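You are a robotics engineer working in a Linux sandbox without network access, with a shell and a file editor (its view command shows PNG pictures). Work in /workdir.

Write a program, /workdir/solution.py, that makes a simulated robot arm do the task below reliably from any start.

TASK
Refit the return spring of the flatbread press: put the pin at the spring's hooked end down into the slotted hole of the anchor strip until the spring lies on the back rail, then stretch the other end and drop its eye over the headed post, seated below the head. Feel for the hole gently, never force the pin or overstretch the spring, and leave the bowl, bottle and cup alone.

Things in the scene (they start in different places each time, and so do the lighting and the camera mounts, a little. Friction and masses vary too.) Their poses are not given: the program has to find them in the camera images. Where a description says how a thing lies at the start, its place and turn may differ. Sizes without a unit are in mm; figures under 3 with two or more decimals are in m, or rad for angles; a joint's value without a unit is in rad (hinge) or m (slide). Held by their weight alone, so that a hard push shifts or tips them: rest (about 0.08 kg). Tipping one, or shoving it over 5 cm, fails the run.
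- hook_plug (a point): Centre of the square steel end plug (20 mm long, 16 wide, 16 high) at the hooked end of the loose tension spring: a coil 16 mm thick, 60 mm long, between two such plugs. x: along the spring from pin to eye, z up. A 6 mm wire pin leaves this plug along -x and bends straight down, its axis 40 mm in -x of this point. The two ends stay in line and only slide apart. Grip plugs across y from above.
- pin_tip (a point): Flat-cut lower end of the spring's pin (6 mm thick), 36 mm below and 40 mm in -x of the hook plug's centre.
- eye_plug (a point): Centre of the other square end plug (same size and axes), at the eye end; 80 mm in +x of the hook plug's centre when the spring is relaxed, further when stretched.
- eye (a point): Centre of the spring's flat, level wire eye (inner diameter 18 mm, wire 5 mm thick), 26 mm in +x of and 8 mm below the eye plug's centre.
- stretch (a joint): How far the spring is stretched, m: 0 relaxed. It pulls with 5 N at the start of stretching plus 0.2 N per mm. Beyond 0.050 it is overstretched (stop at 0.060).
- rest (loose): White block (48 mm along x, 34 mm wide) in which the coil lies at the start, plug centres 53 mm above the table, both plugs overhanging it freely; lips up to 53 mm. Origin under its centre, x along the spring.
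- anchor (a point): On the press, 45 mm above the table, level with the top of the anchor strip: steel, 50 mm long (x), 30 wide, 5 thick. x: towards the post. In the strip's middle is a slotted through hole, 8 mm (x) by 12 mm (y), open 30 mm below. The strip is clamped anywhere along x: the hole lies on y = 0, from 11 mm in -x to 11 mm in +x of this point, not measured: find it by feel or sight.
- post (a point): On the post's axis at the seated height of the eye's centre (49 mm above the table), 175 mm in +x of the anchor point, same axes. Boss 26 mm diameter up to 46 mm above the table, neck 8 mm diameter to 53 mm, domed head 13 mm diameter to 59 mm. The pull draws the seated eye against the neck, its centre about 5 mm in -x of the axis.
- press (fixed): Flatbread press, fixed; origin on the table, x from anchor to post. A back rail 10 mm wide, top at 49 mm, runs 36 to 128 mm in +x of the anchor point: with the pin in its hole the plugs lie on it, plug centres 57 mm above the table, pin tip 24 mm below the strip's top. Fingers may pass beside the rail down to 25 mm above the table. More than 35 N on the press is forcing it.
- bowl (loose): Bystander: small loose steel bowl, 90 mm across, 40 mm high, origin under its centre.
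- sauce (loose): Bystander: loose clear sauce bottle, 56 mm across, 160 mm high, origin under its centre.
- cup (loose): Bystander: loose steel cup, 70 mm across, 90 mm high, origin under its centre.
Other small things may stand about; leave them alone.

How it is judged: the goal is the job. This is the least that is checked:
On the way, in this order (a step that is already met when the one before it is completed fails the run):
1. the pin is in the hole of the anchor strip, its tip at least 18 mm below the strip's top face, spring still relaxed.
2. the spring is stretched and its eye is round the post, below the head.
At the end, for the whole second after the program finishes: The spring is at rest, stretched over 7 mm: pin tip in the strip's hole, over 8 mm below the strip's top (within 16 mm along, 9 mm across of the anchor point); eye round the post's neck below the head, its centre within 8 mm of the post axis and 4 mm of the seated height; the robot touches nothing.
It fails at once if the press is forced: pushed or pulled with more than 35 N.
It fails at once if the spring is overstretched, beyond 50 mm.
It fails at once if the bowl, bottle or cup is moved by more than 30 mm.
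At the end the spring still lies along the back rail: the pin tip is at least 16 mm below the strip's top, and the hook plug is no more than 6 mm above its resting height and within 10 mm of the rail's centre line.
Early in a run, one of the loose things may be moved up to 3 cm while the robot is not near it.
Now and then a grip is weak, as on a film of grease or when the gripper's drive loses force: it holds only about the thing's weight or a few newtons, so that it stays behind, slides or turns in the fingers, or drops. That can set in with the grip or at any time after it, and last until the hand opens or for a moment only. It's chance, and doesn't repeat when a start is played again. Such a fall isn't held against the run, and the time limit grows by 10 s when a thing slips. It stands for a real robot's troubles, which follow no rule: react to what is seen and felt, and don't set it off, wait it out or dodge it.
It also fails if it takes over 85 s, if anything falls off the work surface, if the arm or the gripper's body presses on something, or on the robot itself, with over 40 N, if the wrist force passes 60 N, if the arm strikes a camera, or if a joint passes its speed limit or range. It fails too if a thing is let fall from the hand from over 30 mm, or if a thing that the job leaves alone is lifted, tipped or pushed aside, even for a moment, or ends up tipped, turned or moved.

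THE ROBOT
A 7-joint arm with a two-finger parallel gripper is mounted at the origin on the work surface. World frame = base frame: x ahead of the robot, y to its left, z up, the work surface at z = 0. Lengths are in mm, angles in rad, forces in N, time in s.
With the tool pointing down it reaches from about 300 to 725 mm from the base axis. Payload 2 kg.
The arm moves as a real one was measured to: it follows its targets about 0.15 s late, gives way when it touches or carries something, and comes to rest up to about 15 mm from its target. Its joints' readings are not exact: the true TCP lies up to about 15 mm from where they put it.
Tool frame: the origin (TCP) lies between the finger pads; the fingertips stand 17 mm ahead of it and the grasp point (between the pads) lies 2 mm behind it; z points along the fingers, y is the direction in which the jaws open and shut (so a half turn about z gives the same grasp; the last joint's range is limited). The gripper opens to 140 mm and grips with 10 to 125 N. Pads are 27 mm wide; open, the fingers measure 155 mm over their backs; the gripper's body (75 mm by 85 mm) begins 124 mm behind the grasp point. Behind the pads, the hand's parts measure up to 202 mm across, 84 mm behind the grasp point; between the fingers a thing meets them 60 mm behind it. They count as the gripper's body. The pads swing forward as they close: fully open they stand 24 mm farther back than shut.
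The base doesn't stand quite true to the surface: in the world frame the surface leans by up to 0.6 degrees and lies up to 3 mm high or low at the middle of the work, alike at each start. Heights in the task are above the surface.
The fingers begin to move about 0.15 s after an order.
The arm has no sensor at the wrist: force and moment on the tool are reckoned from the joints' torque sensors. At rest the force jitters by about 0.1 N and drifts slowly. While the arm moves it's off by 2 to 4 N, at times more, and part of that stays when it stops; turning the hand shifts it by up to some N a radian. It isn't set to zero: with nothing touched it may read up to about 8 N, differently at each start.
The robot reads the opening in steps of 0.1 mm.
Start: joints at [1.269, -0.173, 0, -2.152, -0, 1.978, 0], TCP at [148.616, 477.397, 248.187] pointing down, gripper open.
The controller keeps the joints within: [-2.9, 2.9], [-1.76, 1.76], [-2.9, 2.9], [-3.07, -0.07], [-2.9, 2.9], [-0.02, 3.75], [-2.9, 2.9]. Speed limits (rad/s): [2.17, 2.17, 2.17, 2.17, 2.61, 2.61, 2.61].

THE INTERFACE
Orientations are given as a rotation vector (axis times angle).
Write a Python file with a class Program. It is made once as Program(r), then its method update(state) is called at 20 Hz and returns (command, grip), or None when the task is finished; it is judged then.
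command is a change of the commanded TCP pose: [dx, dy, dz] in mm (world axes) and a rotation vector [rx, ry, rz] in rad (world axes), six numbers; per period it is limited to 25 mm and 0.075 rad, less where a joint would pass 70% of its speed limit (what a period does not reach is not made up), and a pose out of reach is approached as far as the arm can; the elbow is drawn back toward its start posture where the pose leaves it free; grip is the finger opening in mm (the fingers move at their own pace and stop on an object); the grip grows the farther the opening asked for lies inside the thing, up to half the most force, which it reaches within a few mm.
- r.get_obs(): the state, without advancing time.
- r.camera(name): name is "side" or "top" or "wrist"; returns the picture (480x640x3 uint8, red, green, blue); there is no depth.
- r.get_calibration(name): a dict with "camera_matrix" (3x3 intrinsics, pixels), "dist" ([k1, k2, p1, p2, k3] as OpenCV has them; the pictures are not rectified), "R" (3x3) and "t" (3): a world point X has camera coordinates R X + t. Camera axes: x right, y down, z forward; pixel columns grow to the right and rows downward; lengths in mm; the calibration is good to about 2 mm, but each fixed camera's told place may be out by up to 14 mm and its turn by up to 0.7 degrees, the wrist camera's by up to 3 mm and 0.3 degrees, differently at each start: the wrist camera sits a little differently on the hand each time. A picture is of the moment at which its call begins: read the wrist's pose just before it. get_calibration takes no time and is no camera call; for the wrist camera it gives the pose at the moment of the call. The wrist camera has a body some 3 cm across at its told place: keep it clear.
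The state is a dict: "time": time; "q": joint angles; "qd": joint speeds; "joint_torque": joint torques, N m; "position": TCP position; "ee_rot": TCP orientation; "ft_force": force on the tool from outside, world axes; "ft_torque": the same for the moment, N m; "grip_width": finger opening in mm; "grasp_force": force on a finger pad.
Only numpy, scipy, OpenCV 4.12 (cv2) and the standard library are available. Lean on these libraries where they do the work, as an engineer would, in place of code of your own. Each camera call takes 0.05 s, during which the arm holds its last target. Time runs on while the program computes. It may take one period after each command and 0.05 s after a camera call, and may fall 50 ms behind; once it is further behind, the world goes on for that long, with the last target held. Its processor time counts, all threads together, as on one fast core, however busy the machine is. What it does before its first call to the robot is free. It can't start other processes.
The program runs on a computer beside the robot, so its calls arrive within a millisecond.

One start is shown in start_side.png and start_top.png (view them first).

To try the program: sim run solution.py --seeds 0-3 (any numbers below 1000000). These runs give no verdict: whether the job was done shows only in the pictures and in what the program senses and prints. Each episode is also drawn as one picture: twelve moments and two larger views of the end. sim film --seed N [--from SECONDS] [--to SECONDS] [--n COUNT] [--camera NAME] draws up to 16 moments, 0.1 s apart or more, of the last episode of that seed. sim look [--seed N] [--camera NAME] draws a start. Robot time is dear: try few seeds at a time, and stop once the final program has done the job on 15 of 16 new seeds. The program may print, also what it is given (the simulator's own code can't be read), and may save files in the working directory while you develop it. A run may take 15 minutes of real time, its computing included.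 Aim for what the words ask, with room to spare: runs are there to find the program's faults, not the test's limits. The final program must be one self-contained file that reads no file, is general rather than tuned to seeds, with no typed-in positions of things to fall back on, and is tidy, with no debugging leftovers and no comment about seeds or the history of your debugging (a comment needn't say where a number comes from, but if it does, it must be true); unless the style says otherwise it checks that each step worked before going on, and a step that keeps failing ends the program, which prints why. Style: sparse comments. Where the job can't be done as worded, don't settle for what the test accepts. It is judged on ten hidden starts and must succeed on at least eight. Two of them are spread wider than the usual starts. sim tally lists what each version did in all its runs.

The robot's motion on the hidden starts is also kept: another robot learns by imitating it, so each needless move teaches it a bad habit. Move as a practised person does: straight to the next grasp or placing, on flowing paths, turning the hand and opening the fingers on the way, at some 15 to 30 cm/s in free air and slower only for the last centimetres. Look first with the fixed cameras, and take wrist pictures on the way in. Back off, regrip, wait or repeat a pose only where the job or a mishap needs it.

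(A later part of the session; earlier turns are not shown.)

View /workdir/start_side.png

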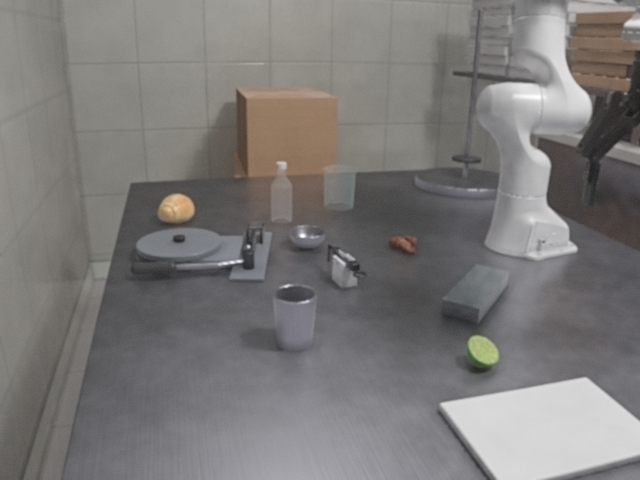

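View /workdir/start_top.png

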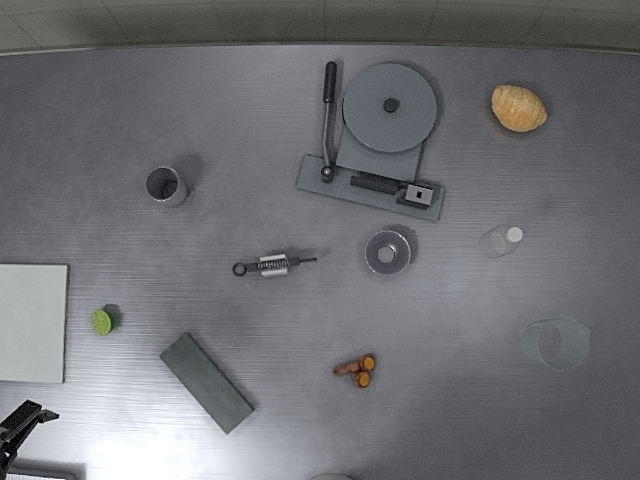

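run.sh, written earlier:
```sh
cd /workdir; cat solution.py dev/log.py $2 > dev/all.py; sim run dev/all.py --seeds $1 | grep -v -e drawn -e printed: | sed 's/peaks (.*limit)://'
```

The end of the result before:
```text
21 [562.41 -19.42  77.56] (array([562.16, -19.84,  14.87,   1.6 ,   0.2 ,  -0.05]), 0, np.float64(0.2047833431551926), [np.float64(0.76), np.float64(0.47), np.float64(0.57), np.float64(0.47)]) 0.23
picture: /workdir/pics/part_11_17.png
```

```bash
cd /workdir && sh dev/run.sh 17 dev/fE.py; sim tally | tail -2; sim film --seed 17 --from 7 --to 26 --n 16 --camera wrist
```

```text
seed 17: ran (32.34 s, 0.34 s of it while the program computed)
   {'wrist_N': 12.75, 'joint_speed': 0.36}
    7.3 s: the spring has moved in the fingers
    11.5 s: the spring lies on the table
    23.6 s: the pin met the strip; feeling beside
    31.0 s: the spring is refitted
    log 16680 h -6.9 rail 1.4 held [ 1.08  0.08 -8.1 ] entry [0.46 0.07] gmin 1.4134626276791096
1 run
version 20, dev/all.py: 1 runs, on seeds 17; peak wrist force 13 N, highest fall 1 mm, largest shift of a thing to be left alone 0 mm
The program as it stands hasn't run.
picture: /workdir/pics/part_12_17.png
```

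View /workdir/pics/part_12_17.png

```bash
cd /workdir && python3 dev/show.py 16680 l 21 28 | cut -c1-200 | sed -E 's/ b \[[^]]*\]//'; python3 dev/show.py 16680 n 16 28
```

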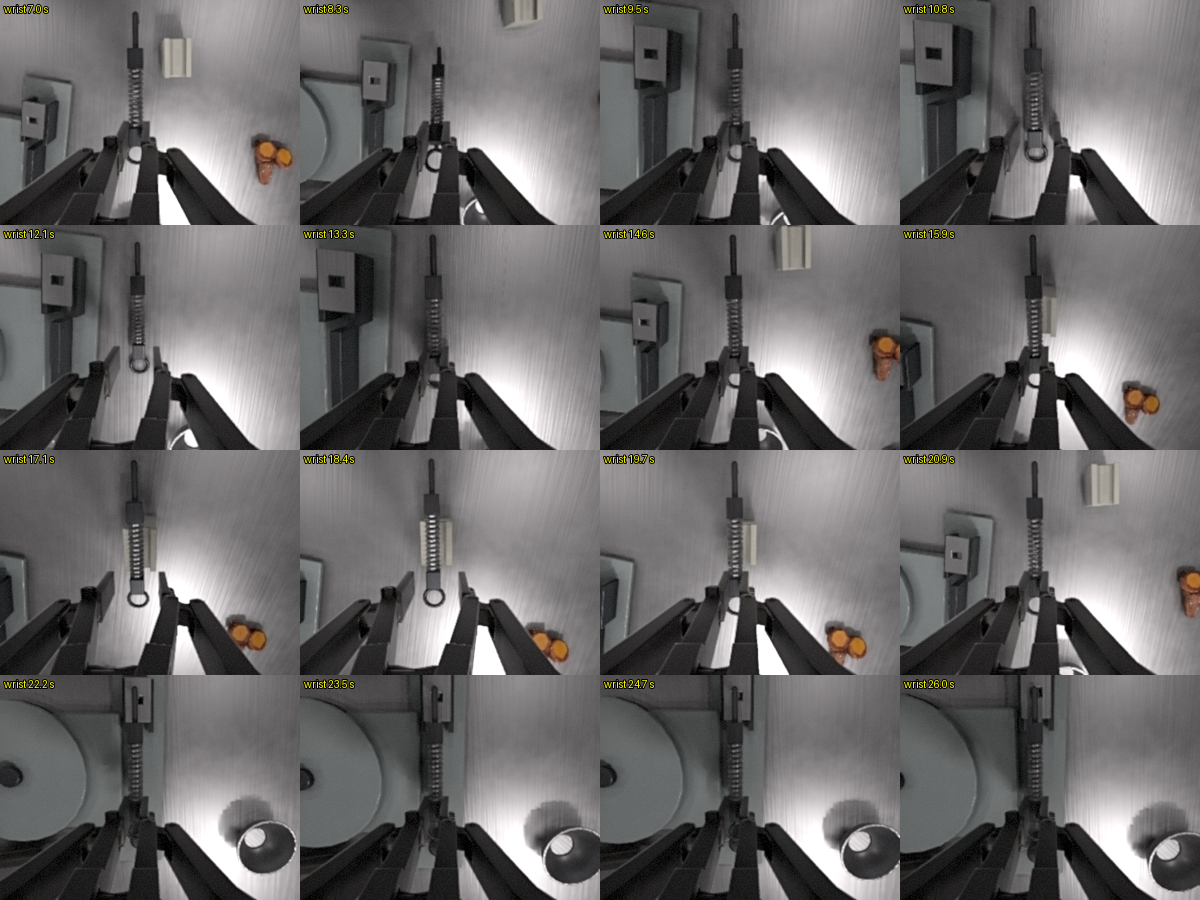

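```text
21.01 insert/lower e [-1.7 -0.0 -1.1  0.5  0.1 -0.6] F [-0.5 -1.4 -1.8] My-0.22 w12.5 g63 tip[-100.7   84.3   28.7] eye[-137.6  102.7   53.0] p-0.1
21.11 insert/lower e [-0.7 -1.1 -0.7  0.5  0.1 -0.6] F [-2.6 -1.4 -2.2] My0.04 w12.5 g63 tip[-86.6  72.6  28.0] eye[-123.4   88.8   52.4] p-0.2
21.16 insert/lower e [-0.2 -1.5 -0.8  0.5  0.1 -0.5] F [ 0.5 -1.1 -2.8] My-0.10 w12.5 g63 tip[-78.7  66.0  28.2] eye[-115.3   80.7   52.6] p-0.2
21.21 insert/lower e [-1.9  0.1 -0.6  0.5  0.2 -0.5] F [-0.3 -0.8 -1.5] My-0.26 w12.5 g63 tip[-71.1  59.8  28.0] eye[-107.7   73.5   52.5] p-0.2
21.31 insert/lower e [-1.1 -0.7 -0.1  0.4  0.2 -0.5] F [-0.2 -1.3 -2.8] My-0.05 w12.5 g63 tip[-57.8  48.7  27.3] eye[-94.2  60.3  51.9] p-0.2
21.36 insert/lower e [-0.5 -1.0 -0.2  0.4  0.2 -0.5] F [ 0.3 -3.2 -1.5] My-0.14 w12.5 g63 tip[-50.8  42.7  27.5] eye[-87.2  52.9  52.1] p-0.2
21.41 insert/lower e [-1.6  0.4 -0.0  0.4  0.2 -0.4] F [-0.1 -2.2 -2.2] My-0.27 w12.5 g63 tip[-44.5  37.2  27.3] eye[-80.8  46.5  52.0] p-0.2
21.51 insert/lower e [-0.8 -0.1  0.5  0.3  0.2 -0.3] F [ 0.3 -1.7 -2.7] My-0.05 w12.5 g63 tip[-33.5  27.9  26.8] eye[-69.8  35.2  51.5] p-0.3
21.56 insert/lower e [-0.4 -0.3  0.4  0.3  0.2 -0.3] F [ 0.2 -3.3 -2.8] My-0.21 w12.5 g63 tip[-27.8  23.2  26.9] eye[-64.1  29.3  51.6] p-0.3
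21.61 insert/lower e [-1.4  0.8  0.6  0.3  0.2 -0.3] F [ 0.5 -1.7 -2.2] My-0.17 w12.5 g63 tip[-22.8  19.0  26.8] eye[-59.1  24.2  51.5] p-0.3
21.71 insert/lower e [-0.9  0.6  1.0  0.2  0.2 -0.2] F [ 0.2 -1.1 -1.0] My-0.03 w12.5 g63 tip[-14.8  12.4  26.5] eye[-51.0  16.0  51.1] p-0.2
21.76 insert/lower e [-0.6  0.5  1.0  0.2  0.2 -0.1] F [ 0.7 -2.5 -2.7] My-0.11 w12.5 g63 tip[-11.3   9.2  26.6] eye[-47.4  12.0  51.1] p-0.2
21.81 insert/lower e [-1.0  1.2  1.1  0.1  0.2 -0.1] F [ 0.0 -2.7 -3.4] My-0.28 w12.5 g63 tip[-8.3  6.6 26.6] eye[-44.5   8.7  51.1] p-0.2
21.91 insert/lower e [-1.0  1.3  1.3  0.0  0.2  0.0] F [ 0.3 -2.6 -2.2] My-0.12 w12.5 g63 tip[-3.9  2.6 26.1] eye[-40.0   3.7  50.7] p-0.2
21.96 insert/lower e [-1.0  1.3  1.1 -0.0  0.2  0.1] F [ 0.2 -2.2 -3.5] My-0.20 w12.5 g63 tip[-2.0  1.0 25.9] eye[-38.2   1.6  50.5] p-0.2
22.01 insert/lower e [-1.2  1.8  0.9 -0.0  0.2  0.1] F [-0.4 -1.9 -2.0] My-0.33 w12.5 g63 tip[-0.7 -0.4 25.5] eye[-36.8  -0.1  50.1] p-0.2
22.11 insert/lower e [-0.6  1.4 -0.3 -0.1  0.2  0.2] F [ 0.1 -0.4 -0.3] My0.01 w12.5 g63 tip[ 0.2 -1.3 22.5] eye[-35.8  -1.6  46.8] p-0.1
22.16 insert/lower e [-0.2  0.7 -0.6 -0.2  0.1  0.3] F [ 0.7 -2.5 -2.2] My0.04 w12.5 g63 tip[ 0.2 -0.8 19.6] eye[-35.9  -1.4  43.9] p-0.1
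22.21 insert/lower e [ 0.1  0.1  0.4 -0.3  0.1  0.3] F [ 1.5 -2.8 -1.0] My0.36 w12.5 g63 tip[ 0.0 -0.4 16.4] eye[-36.1  -1.1  40.6] p-0.1
22.31 insert/lower e [-0.3  0.7  1.8 -0.3  0.2  0.3] F [-0.1 -1.1 -2.3] My0.37 w12.5 g63 tip[-0.1 -0.9 10.0] eye[-36.2  -1.7  34.4] p-0.1
22.36 insert/lower e [-0.6  1.0  2.2 -0.2  0.2  0.2] F [-0.5 -1.2 -2.3] My-0.07 w12.5 g63 tip[ 0.1 -1.2  7.3] eye[-36.0  -2.0  31.8] p-0.2
22.41 insert/lower e [-0.8  1.2  2.8 -0.2  0.2  0.2] F [ 0.3 -1.7 -1.9] My0.05 w12.5 g63 tip[ 0.3 -1.4  5.4] eye[-35.8  -2.2  29.9] p-0.2
22.51 insert/lower e [-0.7  1.3  2.3 -0.2  0.2  0.2] F [ 0.7 -2.1 -0.9] My0.07 w12.5 g63 tip[ 0.1 -1.5  3.8] eye[-36.0  -2.2  28.4] p-0.2
22.56 insert/lower e [-0.6  1.4  1.7 -0.2  0.2  0.2] F [ 0.6 -2.2 -0.7] My0.22 w12.5 g63 tip[ 0.1 -1.6  3.8] eye[-36.0  -2.3  28.3] p-0.2
22.61 insert/lower e [-0.6  1.5  1.2 -0.2  0.2  0.2] F [ 0.9 -2.4 -0.6] My0.19 w12.5 g63 tip[ 0.2 -1.7  3.8] eye[-35.9  -2.4  28.3] p-0.2
22.71 insert/lower e [-0.5  1.4  0.5 -0.2  0.2  0.2] F [ 1.1 -1.9 -1.2] My0.16 w12.5 g63 tip[ 0.4 -1.6  3.3] eye[-35.7  -2.3  27.8] p-0.2
22.76 insert/lower e [-0.5  1.1  0.4 -0.2  0.2  0.2] F [ 1.1 -2.5 -1.1] My0.24 w12.5 g63 tip[ 0.5 -1.2  2.8] eye[-35.6  -1.8  27.3] p-0.2
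22.81 insert/lower e [-0.5  0.6  0.5 -0.2  0.2  0.2] F [ 0.9 -2.0 -0.5] My0.23 w12.5 g63 tip[ 0.6 -0.7  2.3] eye[-35.5  -1.3  26.8] p-0.2
22.91 insert/lower e [-0.4  0.2  0.4 -0.1  0.1  0.2] F [-0.2 -1.3 -1.5] My0.13 w12.5 g63 tip[ 0.5 -0.2  1.3] eye[-35.6  -0.7  25.6] p-0.1
22.96 insert/lower e [-0.2  0.1  0.2 -0.1  0.1  0.2] F [-0.6 -1.5 -2.4] My-0.15 w12.5 g63 tip[ 0.3 -0.1  0.8] eye[-35.8  -0.6  25.0] p-0.1
23.01 insert/lower e [ 0.0  0.0  0.3 -0.1  0.1  0.2] F [-0.1 -2.5 -2.3] My-0.04 w12.5 g63 tip[ 0.0 -0.0  0.3] eye[-36.0  -0.5  24.5] p-0.1
23.11 insert/lower e [ 0.4 -0.0 -0.1 -0.1  0.0  0.2] F [-0.2 -1.6 -1.1] My0.02 w12.5 g63 tip[-0.6 -0.0 -0.4] eye[-36.6  -0.6  23.6] p0.0
23.16 insert/lower e [ 0.5 -0.0 -0.4 -0.0 -0.0  0.2] F [-0.4 -2.5 -1.5] My-0.07 w12.5 g63 tip[-0.7 -0.0 -0.7] eye[-36.7  -0.5  23.2] p0.0
23.21 insert/lower e [ 0.6  0.0 -0.6 -0.0 -0.0  0.2] F [-0.4 -2.1 -0.8] My-0.03 w12.5 g63 tip[-0.8 -0.1 -1.0] eye[-36.7  -0.5  22.9] p0.1
23.31 insert/lower e [ 0.5  0.0 -1.3 -0.0 -0.1  0.1] F [ 1.0 -2.8 -0.2] My0.14 w12.5 g63 tip[-0.7 -0.1 -1.3] eye[-36.6  -0.4  22.4] p0.1
23.36 insert/lower e [ 0.5  0.1 -1.7  0.0 -0.1  0.1] F [ 0.5 -2.0  0.1] My0.13 w12.5 g63 tip[-0.7 -0.1 -1.6] eye[-36.6  -0.4  22.0] p0.1
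23.41 insert/lower e [ 0.5  0.1 -1.9  0.0 -0.2  0.1] F [ 1.2 -2.2 -0.1] My0.27 w12.5 g63 tip[-0.6 -0.1 -1.9] eye[-36.5  -0.3  21.6] p0.2
23.51 insert/lower e [ 0.5  0.1 -2.5  0.1 -0.2  0.1] F [ 1.4 -1.6  1.9] My0.26 w12.5 g63 tip[-0.6 -0.2 -2.4] eye[-36.5  -0.4  21.0] p0.2
23.56 insert/lower e [ 0.5  0.2 -2.8  0.1 -0.2  0.1] F [ 1.5 -2.5  2.1] My0.30 w12.5 g63 tip[-0.6 -0.2 -2.8] eye[-36.4  -0.4  20.6] p0.2
23.61 insert/lower e [ 0.5  0.2 -3.0  0.1 -0.2  0.0] F [ 1.1 -3.2  2.6] My0.26 w12.5 g63 tip[-0.5 -0.2 -3.1] eye[-36.4  -0.3  20.2] p0.3
23.71 insert/lower e [ 0.5 -0.0 -3.6  0.1 -0.3  0.0] F [ 0.7 -3.2  3.2] My0.09 w12.5 g63 tip[-0.5 -0.1 -3.6] eye[-36.3  -0.2  19.6] p0.3
23.76 insert/lower e [ 0.6  0.1 -2.6  0.1 -0.3  0.0] F [ 0.1 -3.3  2.2] My0.07 w12.5 g63 tip[-0.5 -0.2 -3.4] eye[-36.3  -0.3  19.8] p0.3
23.81 insert/lower e [ 0.6  0.2 -1.6  0.1 -0.3  0.0] F [ 0.3 -1.7  0.9] My0.07 w12.5 g63 tip[-0.6 -0.3 -3.0] eye[-36.4  -0.4  20.2] p0.3
23.91 insert/lower e [ 1.1  0.2  1.6  0.1 -0.3  0.1] F [ 0.1 -2.9 -1.6] My0.08 w12.5 g63 tip[-1.2 -0.2 -0.7] eye[-37.0  -0.4  22.5] p0.3
23.96 insert/lower e [ 1.1  0.2  2.3  0.0 -0.2  0.1] F [ 0.1 -1.5 -1.1] My0.06 w12.5 g63 tip[-1.2 -0.2  0.6] eye[-37.0  -0.4  24.0] p0.2
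24.01 insert/lower e [ 1.0  0.1  2.3  0.0 -0.1  0.1] F [ 0.3 -2.2 -2.1] My0.08 w12.5 g63 tip[-1.0 -0.1  1.6] eye[-36.9  -0.4  25.2] p0.2
24.11 insert/lower e [ 0.6 -0.1  1.5 -0.0 -0.1  0.1] F [-0.1 -1.8 -2.0] My0.08 w12.5 g63 tip[ 0.1  0.2  2.6] eye[-35.8  -0.1  26.4] p0.1
24.16 insert/lower e [ 0.2 -0.2  1.3 -0.0 -0.0  0.1] F [ 0.6 -1.7 -2.2] My0.05 w12.5 g63 tip[ 0.9  0.2  2.7] eye[-35.0   0.0  26.6] p0.1
24.21 insert/lower e [-0.3 -0.2  1.3 -0.0 -0.0  0.0] F [ 0.1 -2.0 -1.8] My-0.05 w12.5 g63 tip[ 1.7  0.3  2.7] eye[-34.3   0.1  26.6] p0.0
24.31 insert/lower e [-0.8 -0.3  1.3 -0.0 -0.0  0.0] F [ 0.0 -2.3 -1.1] My-0.11 w12.5 g63 tip[ 2.3  0.4  2.6] eye[-33.6   0.3  26.5] p0.0
24.36 insert/lower e [-0.5 -0.4  1.3 -0.0 -0.0  0.0] F [ 0.1 -1.7 -1.0] My0.00 w12.5 g63 tip[ 2.0  0.4  2.6] eye[-33.9   0.3  26.5] p0.1
24.41 insert/lower e [-0.1 -0.3  1.3 -0.0 -0.0  0.1] F [ 0.1 -2.4 -2.1] My0.01 w12.5 g63 tip[ 1.5  0.4  2.6] eye[-34.4   0.2  26.5] p0.1
24.51 insert/lower e [ 0.6 -0.1  1.2 -0.0 -0.0  0.1] F [ 0.2 -2.3 -2.5] My-0.16 w12.5 g63 tip[ 0.8  0.1  2.8] eye[-35.1  -0.1  26.7] p0.0
24.56 insert/lower e [ 0.6  0.1  1.0 -0.0 -0.0  0.1] F [ 0.2 -2.7 -2.3] My0.06 w12.5 g63 tip[ 0.8 -0.1  2.9] eye[-35.1  -0.2  26.9] p0.0
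24.61 insert/lower e [ 0.4  0.2  0.8  0.0 -0.0  0.0] F [-0.0 -2.9 -1.9] My0.04 w12.5 g63 tip[ 0.9 -0.2  3.2] eye[-35.0  -0.4  27.1] p0.0
24.71 insert/lower e [-0.2  0.2  0.3  0.0  0.0  0.0] F [ 0.8 -3.1 -1.8] My0.09 w12.5 g63 tip[ 1.6 -0.3  3.3] eye[-34.3  -0.4  27.3] p0.0
24.76 insert/lower e [-0.5  0.2 -0.2  0.0  0.0  0.0] F [ 1.5 -3.0 -1.5] My0.24 w12.5 g63 tip[ 1.8 -0.2  3.3] eye[-34.1  -0.3  27.3] p-0.0
24.81 insert/lower e [-0.6  0.1 -0.5 -0.0  0.0  0.0] F [ 1.3 -3.6 -1.5] My0.20 w12.5 g63 tip[ 1.9 -0.1  3.2] eye[-34.0  -0.2  27.2] p-0.0
24.91 insert/lower e [-0.2 -0.3 -0.9 -0.0  0.0  0.0] F [ 1.4 -2.9 -1.9] My0.13 w12.5 g63 tip[ 1.5  0.3  2.4] eye[-34.4   0.2  26.4] p0.0
24.96 insert/lower e [ 0.1 -0.6 -0.7 -0.0  0.0  0.0] F [ 0.9 -2.8 -1.8] My0.17 w12.5 g63 tip[ 1.2  0.6  1.5] eye[-34.7   0.4  25.5] p-0.0
25.01 insert/lower e [ 0.4 -0.8 -0.3 -0.0  0.0  0.0] F [ 0.8 -2.2 -1.8] My0.22 w12.5 g63 tip[ 0.9  0.8  0.6] eye[-35.0   0.7  24.6] p-0.0
25.11 insert/lower e [ 0.4 -0.8  0.1 -0.0  0.0  0.0] F [ 0.9 -1.5 -1.8] My0.28 w12.5 g63 tip[ 0.7  0.8 -0.9] eye[-35.2   0.7  23.1] p-0.0
25.16 insert/lower e [ 0.2 -0.6  0.1 -0.0  0.0  0.0] F [ 0.9 -2.3 -1.5] My0.18 w12.5 g63 tip[ 0.9  0.6 -1.6] eye[-35.0   0.5  22.5] p-0.0
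25.21 insert/lower e [-0.1 -0.4  0.2  0.0  0.0  0.0] F [ 1.1 -2.4 -1.8] My0.20 w12.5 g63 tip[ 1.2  0.4 -2.1] eye[-34.7   0.4  21.9] p-0.0
25.31 insert/lower e [-0.2 -0.2 -0.1  0.0  0.0  0.0] F [ 1.1 -2.8 -1.7] My0.22 w12.5 g63 tip[ 1.4  0.2 -3.1] eye[-34.6   0.2  20.9] p-0.0
25.36 insert/lower e [-0.2 -0.2 -0.6  0.0  0.0  0.0] F [ 0.7 -1.8 -1.4] My0.12 w12.5 g63 tip[ 1.3  0.1 -3.7] eye[-34.6   0.0  20.3] p0.0
25.41 insert/lower e [-0.0 -0.1 -0.7  0.0 -0.0  0.0] F [ 0.3 -2.4 -2.1] My0.01 w12.5 g63 tip[ 1.2  0.1 -4.6] eye[-34.7  -0.0  19.4] p0.0
25.51 insert/lower e [ 0.1 -0.2 -0.8 -0.0  0.0  0.0] F [ 0.3 -2.4 -1.3] My0.11 w12.5 g63 tip[ 1.0  0.1 -7.6] eye[-34.9  -0.0  16.4] p0.0
25.56 insert/lower e [ 0.1 -0.3 -0.4 -0.0  0.0  0.0] F [ 0.9 -1.8 -1.0] My0.22 w12.5 g63 tip[ 1.0  0.3 -9.7] eye[-34.9   0.2  14.3] p0.0
25.61 insert/lower e [ 0.1 -0.5  0.4 -0.0  0.0  0.0] F [ 0.9 -1.0 -2.4] My0.16 w12.5 g63 tip[  1.0   0.5 -11.7] eye[-34.9   0.4  12.3] p0.0
25.71 insert/lower e [ 0.0 -0.3  0.7 -0.0 -0.0  0.0] F [-0.4 -0.6 -2.2] My-0.06 w12.5 g63 tip[  0.9   0.3 -15.0] eye[-34.9   0.1   8.9] p0.0
25.76 insert/lower e [-0.0 -0.1  0.5 -0.0 -0.0  0.0] F [-0.0 -2.1 -2.5] My-0.04 w12.5 g63 tip[  1.0   0.1 -16.5] eye[-34.9  -0.0   7.5] p0.0
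25.81 insert/lower e [-0.1  0.0  0.6 -0.0 -0.0  0.0] F [-0.3 -1.9 -2.4] My-0.08 w12.5 g63 tip[  1.1  -0.1 -17.7] eye[-34.8  -0.2   6.3] p0.0
25.91 insert/lower e [-0.0  0.2  0.7 -0.0 -0.0  0.0] F [ 0.2 -1.8 -2.4] My-0.07 w12.5 g63 tip[  1.0  -0.2 -19.2] eye[-34.9  -0.4   4.8] p0.0
25.96 insert/lower e [ 0.0  0.2  0.5 -0.0 -0.0  0.0] F [-0.2 -2.1 -2.4] My-0.06 w12.5 g63 tip[  1.0  -0.2 -19.7] eye[-34.9  -0.3   4.3] p0.0
26.01 insert/lower e [ 0.0  0.2  0.3 -0.0  0.0  0.0] F [-0.0 -1.7 -2.0] My-0.03 w12.5 g63 tip[  1.0  -0.2 -19.9] eye[-34.9  -0.3   4.0] p0.0
26.11 insert/lower e [-0.0  0.1 -0.3  0.0  0.0  0.0] F [ 0.0 -2.5 -1.7] My0.00 w12.5 g63 tip[  1.1  -0.1 -20.4] eye[-34.8  -0.2   3.6] p0.0
26.16 insert/lower e [-0.0  0.0 -0.6  0.0  0.0  0.0] F [-0.1 -2.0 -1.3] My-0.01 w12.5 g63 tip[  1.2  -0.0 -20.8] eye[-34.7  -0.1   3.2] p0.0
26.21 insert/lower e [-0.1 -0.1 -0.5  0.0  0.0  0.0] F [-0.0 -2.4 -1.8] My-0.05 w12.5 g63 tip[  1.2   0.1 -21.4] eye[-34.7   0.1   2.6] p0.0
26.31 insert/lower e [-0.4  0.0 -0.9  0.0  0.0  0.0] F [ 0.4 -1.8 -0.9] My-0.34 w12.5 g63 tip[  1.7  -0.1 -22.2] eye[-34.3  -0.1   1.9] p-0.0
26.36 insert/lower e [-0.4  0.0 -1.6  0.0  0.0  0.0] F [ 0.5 -2.2 -1.0] My-0.09 w12.5 g63 tip[  1.7  -0.1 -22.2] eye[-34.3  -0.1   1.9] p-0.0
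26.41 insert/lower e [-0.4  0.0 -2.0  0.0  0.0  0.0] F [ 0.7 -2.2 -0.4] My-0.07 w12.5 g63 tip[  1.6  -0.0 -22.2] eye[-34.3  -0.1   1.8] p-0.0
26.51 insert/lower e [-0.4  0.1 -2.8  0.1  0.1  0.0] F [ 0.5 -1.4  1.8] My-0.03 w12.5 g63 tip[  1.6  -0.2 -22.5] eye[-34.3  -0.2   1.6] p-0.0
26.56 hook/move_st e [-0.4  0.2 -3.5  0.1  0.1  0.0] F [ 0.7 -1.5  2.5] My-0.11 w12.5 g63 tip[  1.7  -0.2 -22.6] eye[-34.3  -0.3   1.6] p-0.1
26.61 hook/move_st e [-0.4  0.2 -3.9  0.1  0.1  0.0] F [ 0.7 -1.4  3.3] My-0.09 w12.5 g63 tip[  1.6  -0.2 -22.7] eye[-34.3  -0.3   1.5] p-0.1
26.71 hook/move_st e [-0.4  0.4 -4.3  0.1  0.1  0.0] F [ 0.0 -1.2  5.6] My-0.11 w12.5 g63 tip[  1.7  -0.3 -22.8] eye[-34.2  -0.4   1.4] p-0.1
26.76 hook/move_st e [-0.5  0.4 -4.1  0.1  0.1  0.0] F [-0.1 -1.3  5.9] My-0.15 w12.5 g64 tip[  1.7  -0.4 -23.1] eye[-34.3  -0.4   1.5] p-0.2
26.81 hook/move_st e [-0.5  0.3 -3.7  0.1  0.1  0.0] F [ 0.5 -2.4  6.7] My0.09 w12.5 g64 tip[  1.8  -0.4 -23.5] eye[-34.3  -0.4   1.5] p-0.4
26.91 hook/move_st e [-0.7  0.3 -1.0  0.0 -0.2 -0.1] F [ 1.6 -3.1  2.6] My0.21 w12.5 g63 tip[  2.0  -0.5 -24.6] eye[-34.4  -0.4   1.8] p-1.0
26.96 hook/move_st e [-0.7  0.3  1.0 -0.0 -0.4 -0.1] F [ 1.7 -2.1  3.4] My-0.42 w12.5 g63 tip[  2.0  -0.6 -25.6] eye[-34.7  -0.4   2.3] p-1.5
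27.01 hook/move_st e [-0.3  0.5  2.0 -0.0 -0.4 -0.0] F [ 0.5 -1.3  2.1] My-0.09 w12.5 g63 tip[  1.7  -0.8 -26.2] eye[-35.3  -0.7   3.1] p-2.1
27.11 hook/move_st e [ 1.6  1.4  4.1  0.0 -0.6  0.0] F [ 4.0 -3.0 -2.5] My0.22 w12.5 g63 tip[  0.6  -1.5 -26.6] eye[-37.2  -1.6   6.1] p-3.4
27.16 hook/move_st e [ 1.6  1.4  4.5 -0.0 -0.5  0.1] F [ 3.2 -3.0 -2.5] My-0.61 w12.5 g63 tip[  0.9  -1.4 -26.8] eye[-37.6  -1.6   8.3] p-4.4
27.21 hook/move_st e [ 1.7  1.3  3.9 -0.1 -0.3  0.1] F [ 1.7 -0.9 -2.9] My-0.59 w12.5 g63 tip[  1.1  -1.3 -26.5] eye[-37.9  -1.5  10.4] p-5.1
27.31 hook/move_st e [ 1.8  0.7  2.9 -0.1 -0.1  0.0] F [ 1.1 -2.5 -2.9] My-0.22 w12.5 g63 tip[  2.0  -0.9 -25.2] eye[-37.6  -1.1  13.9] p-6.0
27.36 hook/move_st e [ 2.0  0.5  2.3 -0.1 -0.1  0.1] F [ 0.3 -2.9 -2.9] My0.34 w12.5 g63 tip[  2.1  -0.5 -24.3] eye[-37.6  -0.9  15.0] p-6.1
27.41 hook/move_st e [ 1.8  0.1  1.9 -0.1 -0.2  0.1] F [-1.0 -2.5 -2.4] My0.35 w12.5 g63 tip[  2.6  -0.2 -23.8] eye[-37.1  -0.5  15.6] p-6.1
27.51 hook/move_st e [ 0.8 -0.8  1.6 -0.1 -0.0 -0.2] F [-5.2 -2.2 -2.6] My1.47 w12.5 g63 tip[  5.7   0.3 -23.4] eye[-34.0   0.6  16.1] p-6.2
27.56 hook/move_st e [ 0.7 -1.0  1.5 -0.1  0.1 -0.2] F [-5.5 -2.7 -1.3] My2.45 w12.5 g63 tip[  7.7   0.4 -23.4] eye[-32.0   0.9  16.1] p-6.2
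27.61 hook/move_st e [ 0.1 -1.3  1.6 -0.1  0.1 -0.3] F [-6.9 -2.7 -2.4] My2.34 w12.5 g63 tip[  9.8   0.4 -23.3] eye[-29.9   1.2  16.1] p-6.1
27.71 hook/move_st e [ 0.4 -1.4  1.1 -0.1  0.1 -0.4] F [-7.6 -2.1 -2.4] My2.72 w12.5 g63 tip[ 14.2   0.5 -22.6] eye[-25.4   1.4  16.3] p-5.9
27.76 hook/move_st e [ 0.3 -1.3  0.8 -0.1  0.1 -0.4] F [-8.0 -2.6 -2.4] My2.96 w12.5 g63 tip[ 17.5   0.5 -22.1] eye[-22.0   1.4  16.6] p-5.9
27.81 hook/move_st e [-0.6 -1.4  0.7 -0.1  0.1 -0.4] F [-8.5 -3.2 -2.5] My3.04 w12.5 g63 tip[ 20.6   0.5 -21.7] eye[-18.9   1.4  16.8] p-5.7
27.91 hook/move_st e [-0.4 -1.4  1.0 -0.1  0.0 -0.4] F [-10.1  -3.8  -2.4] My3.16 w12.5 g63 tip[ 25.8   0.7 -21.8] eye[-13.4   1.7  16.1] p-5.5
27.96 hook/move_st e [-0.2 -1.2  1.3 -0.1  0.0 -0.4] F [-10.2  -2.1  -3.4] My3.56 w12.5 g63 tip[ 28.7   0.6 -21.8] eye[-10.5   1.5  15.8] p-5.4
27 17.71 fit_in_rest [ 451.55 -164.01   50.75   98.49   -0.01   -0.01] -0.0 0.85
27 17.71 fit_in_rest [ 451.56 -163.64   49.47   98.50   -0.01   -0.01] 0.0 0.91
28 17.91 fit_in_rest [ 451.83 -163.47   49.80   98.55   -0.01   -0.01] 0.0 0.87
29 18.11 fit_in_rest [ 452.84 -163.55   52.37   98.64   -0.01   -0.01] 0.0 0.91
30 18.31 fit_in_rest [ 454.49 -162.91   55.99   98.71   -0.01   -0.01] 0.0 0.90
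31 19.06 pick [ 1.08  0.08 -8.10 -0.00 -0.20 -0.01] 0.0 0.82
38 20.46 track_press [645.24 -90.42   2.62  86.28  -0.05   0.25] -6.6 0.89
39 20.66 track_press [645.65 -90.44   2.76  86.27  -0.04   0.26] -6.6 0.90
40 20.86 track_press [646.12 -90.39   3.23  86.21  -0.01   0.24] -6.7 0.90
41 21.06 track_press [646.41 -90.41   3.66  86.09   0.01   0.22] -6.8 0.92
42 21.26 track_press [646.53 -90.49   4.03  85.93   0.07   0.21] -6.9 0.90
43 21.46 track_press [646.58 -90.55   4.35  85.81   0.12   0.20] -7.0 0.84
44 21.66 track_press [646.75 -90.72   4.49  85.71   0.14   0.16] -7.0 0.87
45 21.86 track_press [646.65 -90.70   4.78  85.65   0.15   0.11] -7.1 0.83
46 22.06 track_press [646.46 -90.79   4.87  85.62   0.11   0.09] -7.0 0.76
47 22.26 track_press [646.43 -90.22   4.95  85.64   0.10   0.07] -7.0 0.75
48 22.46 track_press [646.38 -89.90   5.02  85.62   0.08   0.05] -7.0 0.76
49 22.66 track_press [646.33 -89.99   5.08  85.63   0.06   0.03] -7.0 0.73
50 22.86 track_press [646.37 -90.01   5.09  85.61   0.05   0.00] -7.0 0.74
51 23.06 track_press [646.38 -89.75   5.04  85.64   0.04  -0.02] -7.0 0.77
52 23.26 track_press [646.38 -89.67   4.96  85.63   0.02  -0.04] -7.0 0.82
53 23.46 track_press [646.37 -89.57   4.86  85.65   0.01  -0.05] -7.0 0.81
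54 23.66 multi [  0.70  -0.04 -10.97  -0.03   2.98  -0.02] -0.0 0.64
54 23.66 multi [ 1.06  0.06 -7.51  0.00  1.63 -0.01] 0.0 0.69
54 23.66 multi [ 0.72 -0.17 -4.69  0.40 -8.48 -0.05] 0.0 0.61
54 23.66 multi [  0.24  -0.26  -5.11   0.44 -10.06  -0.09] 0.0 0.68
54 23.66 multi [  2.40   0.06  -8.87   1.03 -14.10  -0.30] -0.0 0.48
54 23.66 multi [  0.60   0.07  -9.31   1.23 -25.01  -0.53] -0.0 0.29
54 23.66 multi [  0.52   0.11  -8.57   0.66 -33.11  -0.36] 0.0 0.16
54 23.66 multi [  0.28   0.81  -9.07  -1.07 -39.59   0.69] 0.0 0.33
54 23.66 multi [  0.16   0.04  -8.15  -1.47 -50.47   1.11] 0.0 0.36
54 23.66 multi [  0.18   0.08  -8.38  -0.78 -59.87   0.66] 0.0 0.37
54 23.66 track_press [646.24 -89.65   4.89  85.66  -0.00  -0.06] -7.0 0.77
55 23.86 track_press [646.40 -89.48   4.85  85.66  -0.02  -0.07] -6.9 0.79
56 24.06 track_press [646.43 -89.73   4.83  85.66  -0.02  -0.08] -6.9 0.79
57 24.26 track_press [646.47 -89.82   4.87  85.65  -0.03  -0.08] -6.9 0.80
58 24.46 track_press [646.48 -89.85   4.88  85.66  -0.04  -0.09] -6.9 0.82
59 24.66 track_press [646.43 -89.88   4.83  85.65  -0.05  -0.10] -6.9 0.79
60 24.86 track_press [646.43 -89.87   4.82  85.66  -0.05  -0.10] -6.9 0.75
61 25.06 track_press [646.45 -89.69   4.80  85.65  -0.05  -0.11] -6.9 0.78
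62 25.26 track_press [646.42 -89.63   4.80  85.66  -0.06  -0.12] -6.9 0.78
63 25.46 track_press [646.36 -89.50   4.80  85.66  -0.07  -0.13] -6.9 0.83
64 25.66 track_press [646.31 -89.25   4.73  85.68  -0.08  -0.13] -6.9 0.78
65 25.86 track_press [646.26 -89.06   4.65  85.68  -0.09  -0.14] -6.9 0.78
66 26.06 track_press [646.22 -89.00   4.62  85.68  -0.10  -0.14] -6.9 0.71
67 26.26 track_press [646.14 -89.04   4.70  85.69  -0.10  -0.15] -6.9 0.70
68 26.46 track_press [646.08 -89.02   4.64  85.70  -0.11  -0.15] -6.9 0.80
69 26.66 track_press [646.02 -88.98   4.55  85.69  -0.12  -0.15] -6.9 0.76
70 26.86 track_press [645.91 -89.08   4.47  85.68  -0.13  -0.15] -6.9 0.79
71 27.06 track_press [645.71 -89.58   4.40  85.65  -0.12  -0.15] -6.9 0.81
72 27.26 track_press [645.34 -90.19   4.16  85.64  -0.11  -0.14] -6.9 0.79
73 27.46 track_press [645.37 -89.95   4.01  85.63  -0.11  -0.14] -6.9 0.78
74 27.66 track_press [645.48 -89.63   4.07  85.62  -0.11  -0.14] -6.9 0.77
75 27.86 track_press [645.72 -89.30   4.34  85.61  -0.12  -0.15] -6.9 0.70
```

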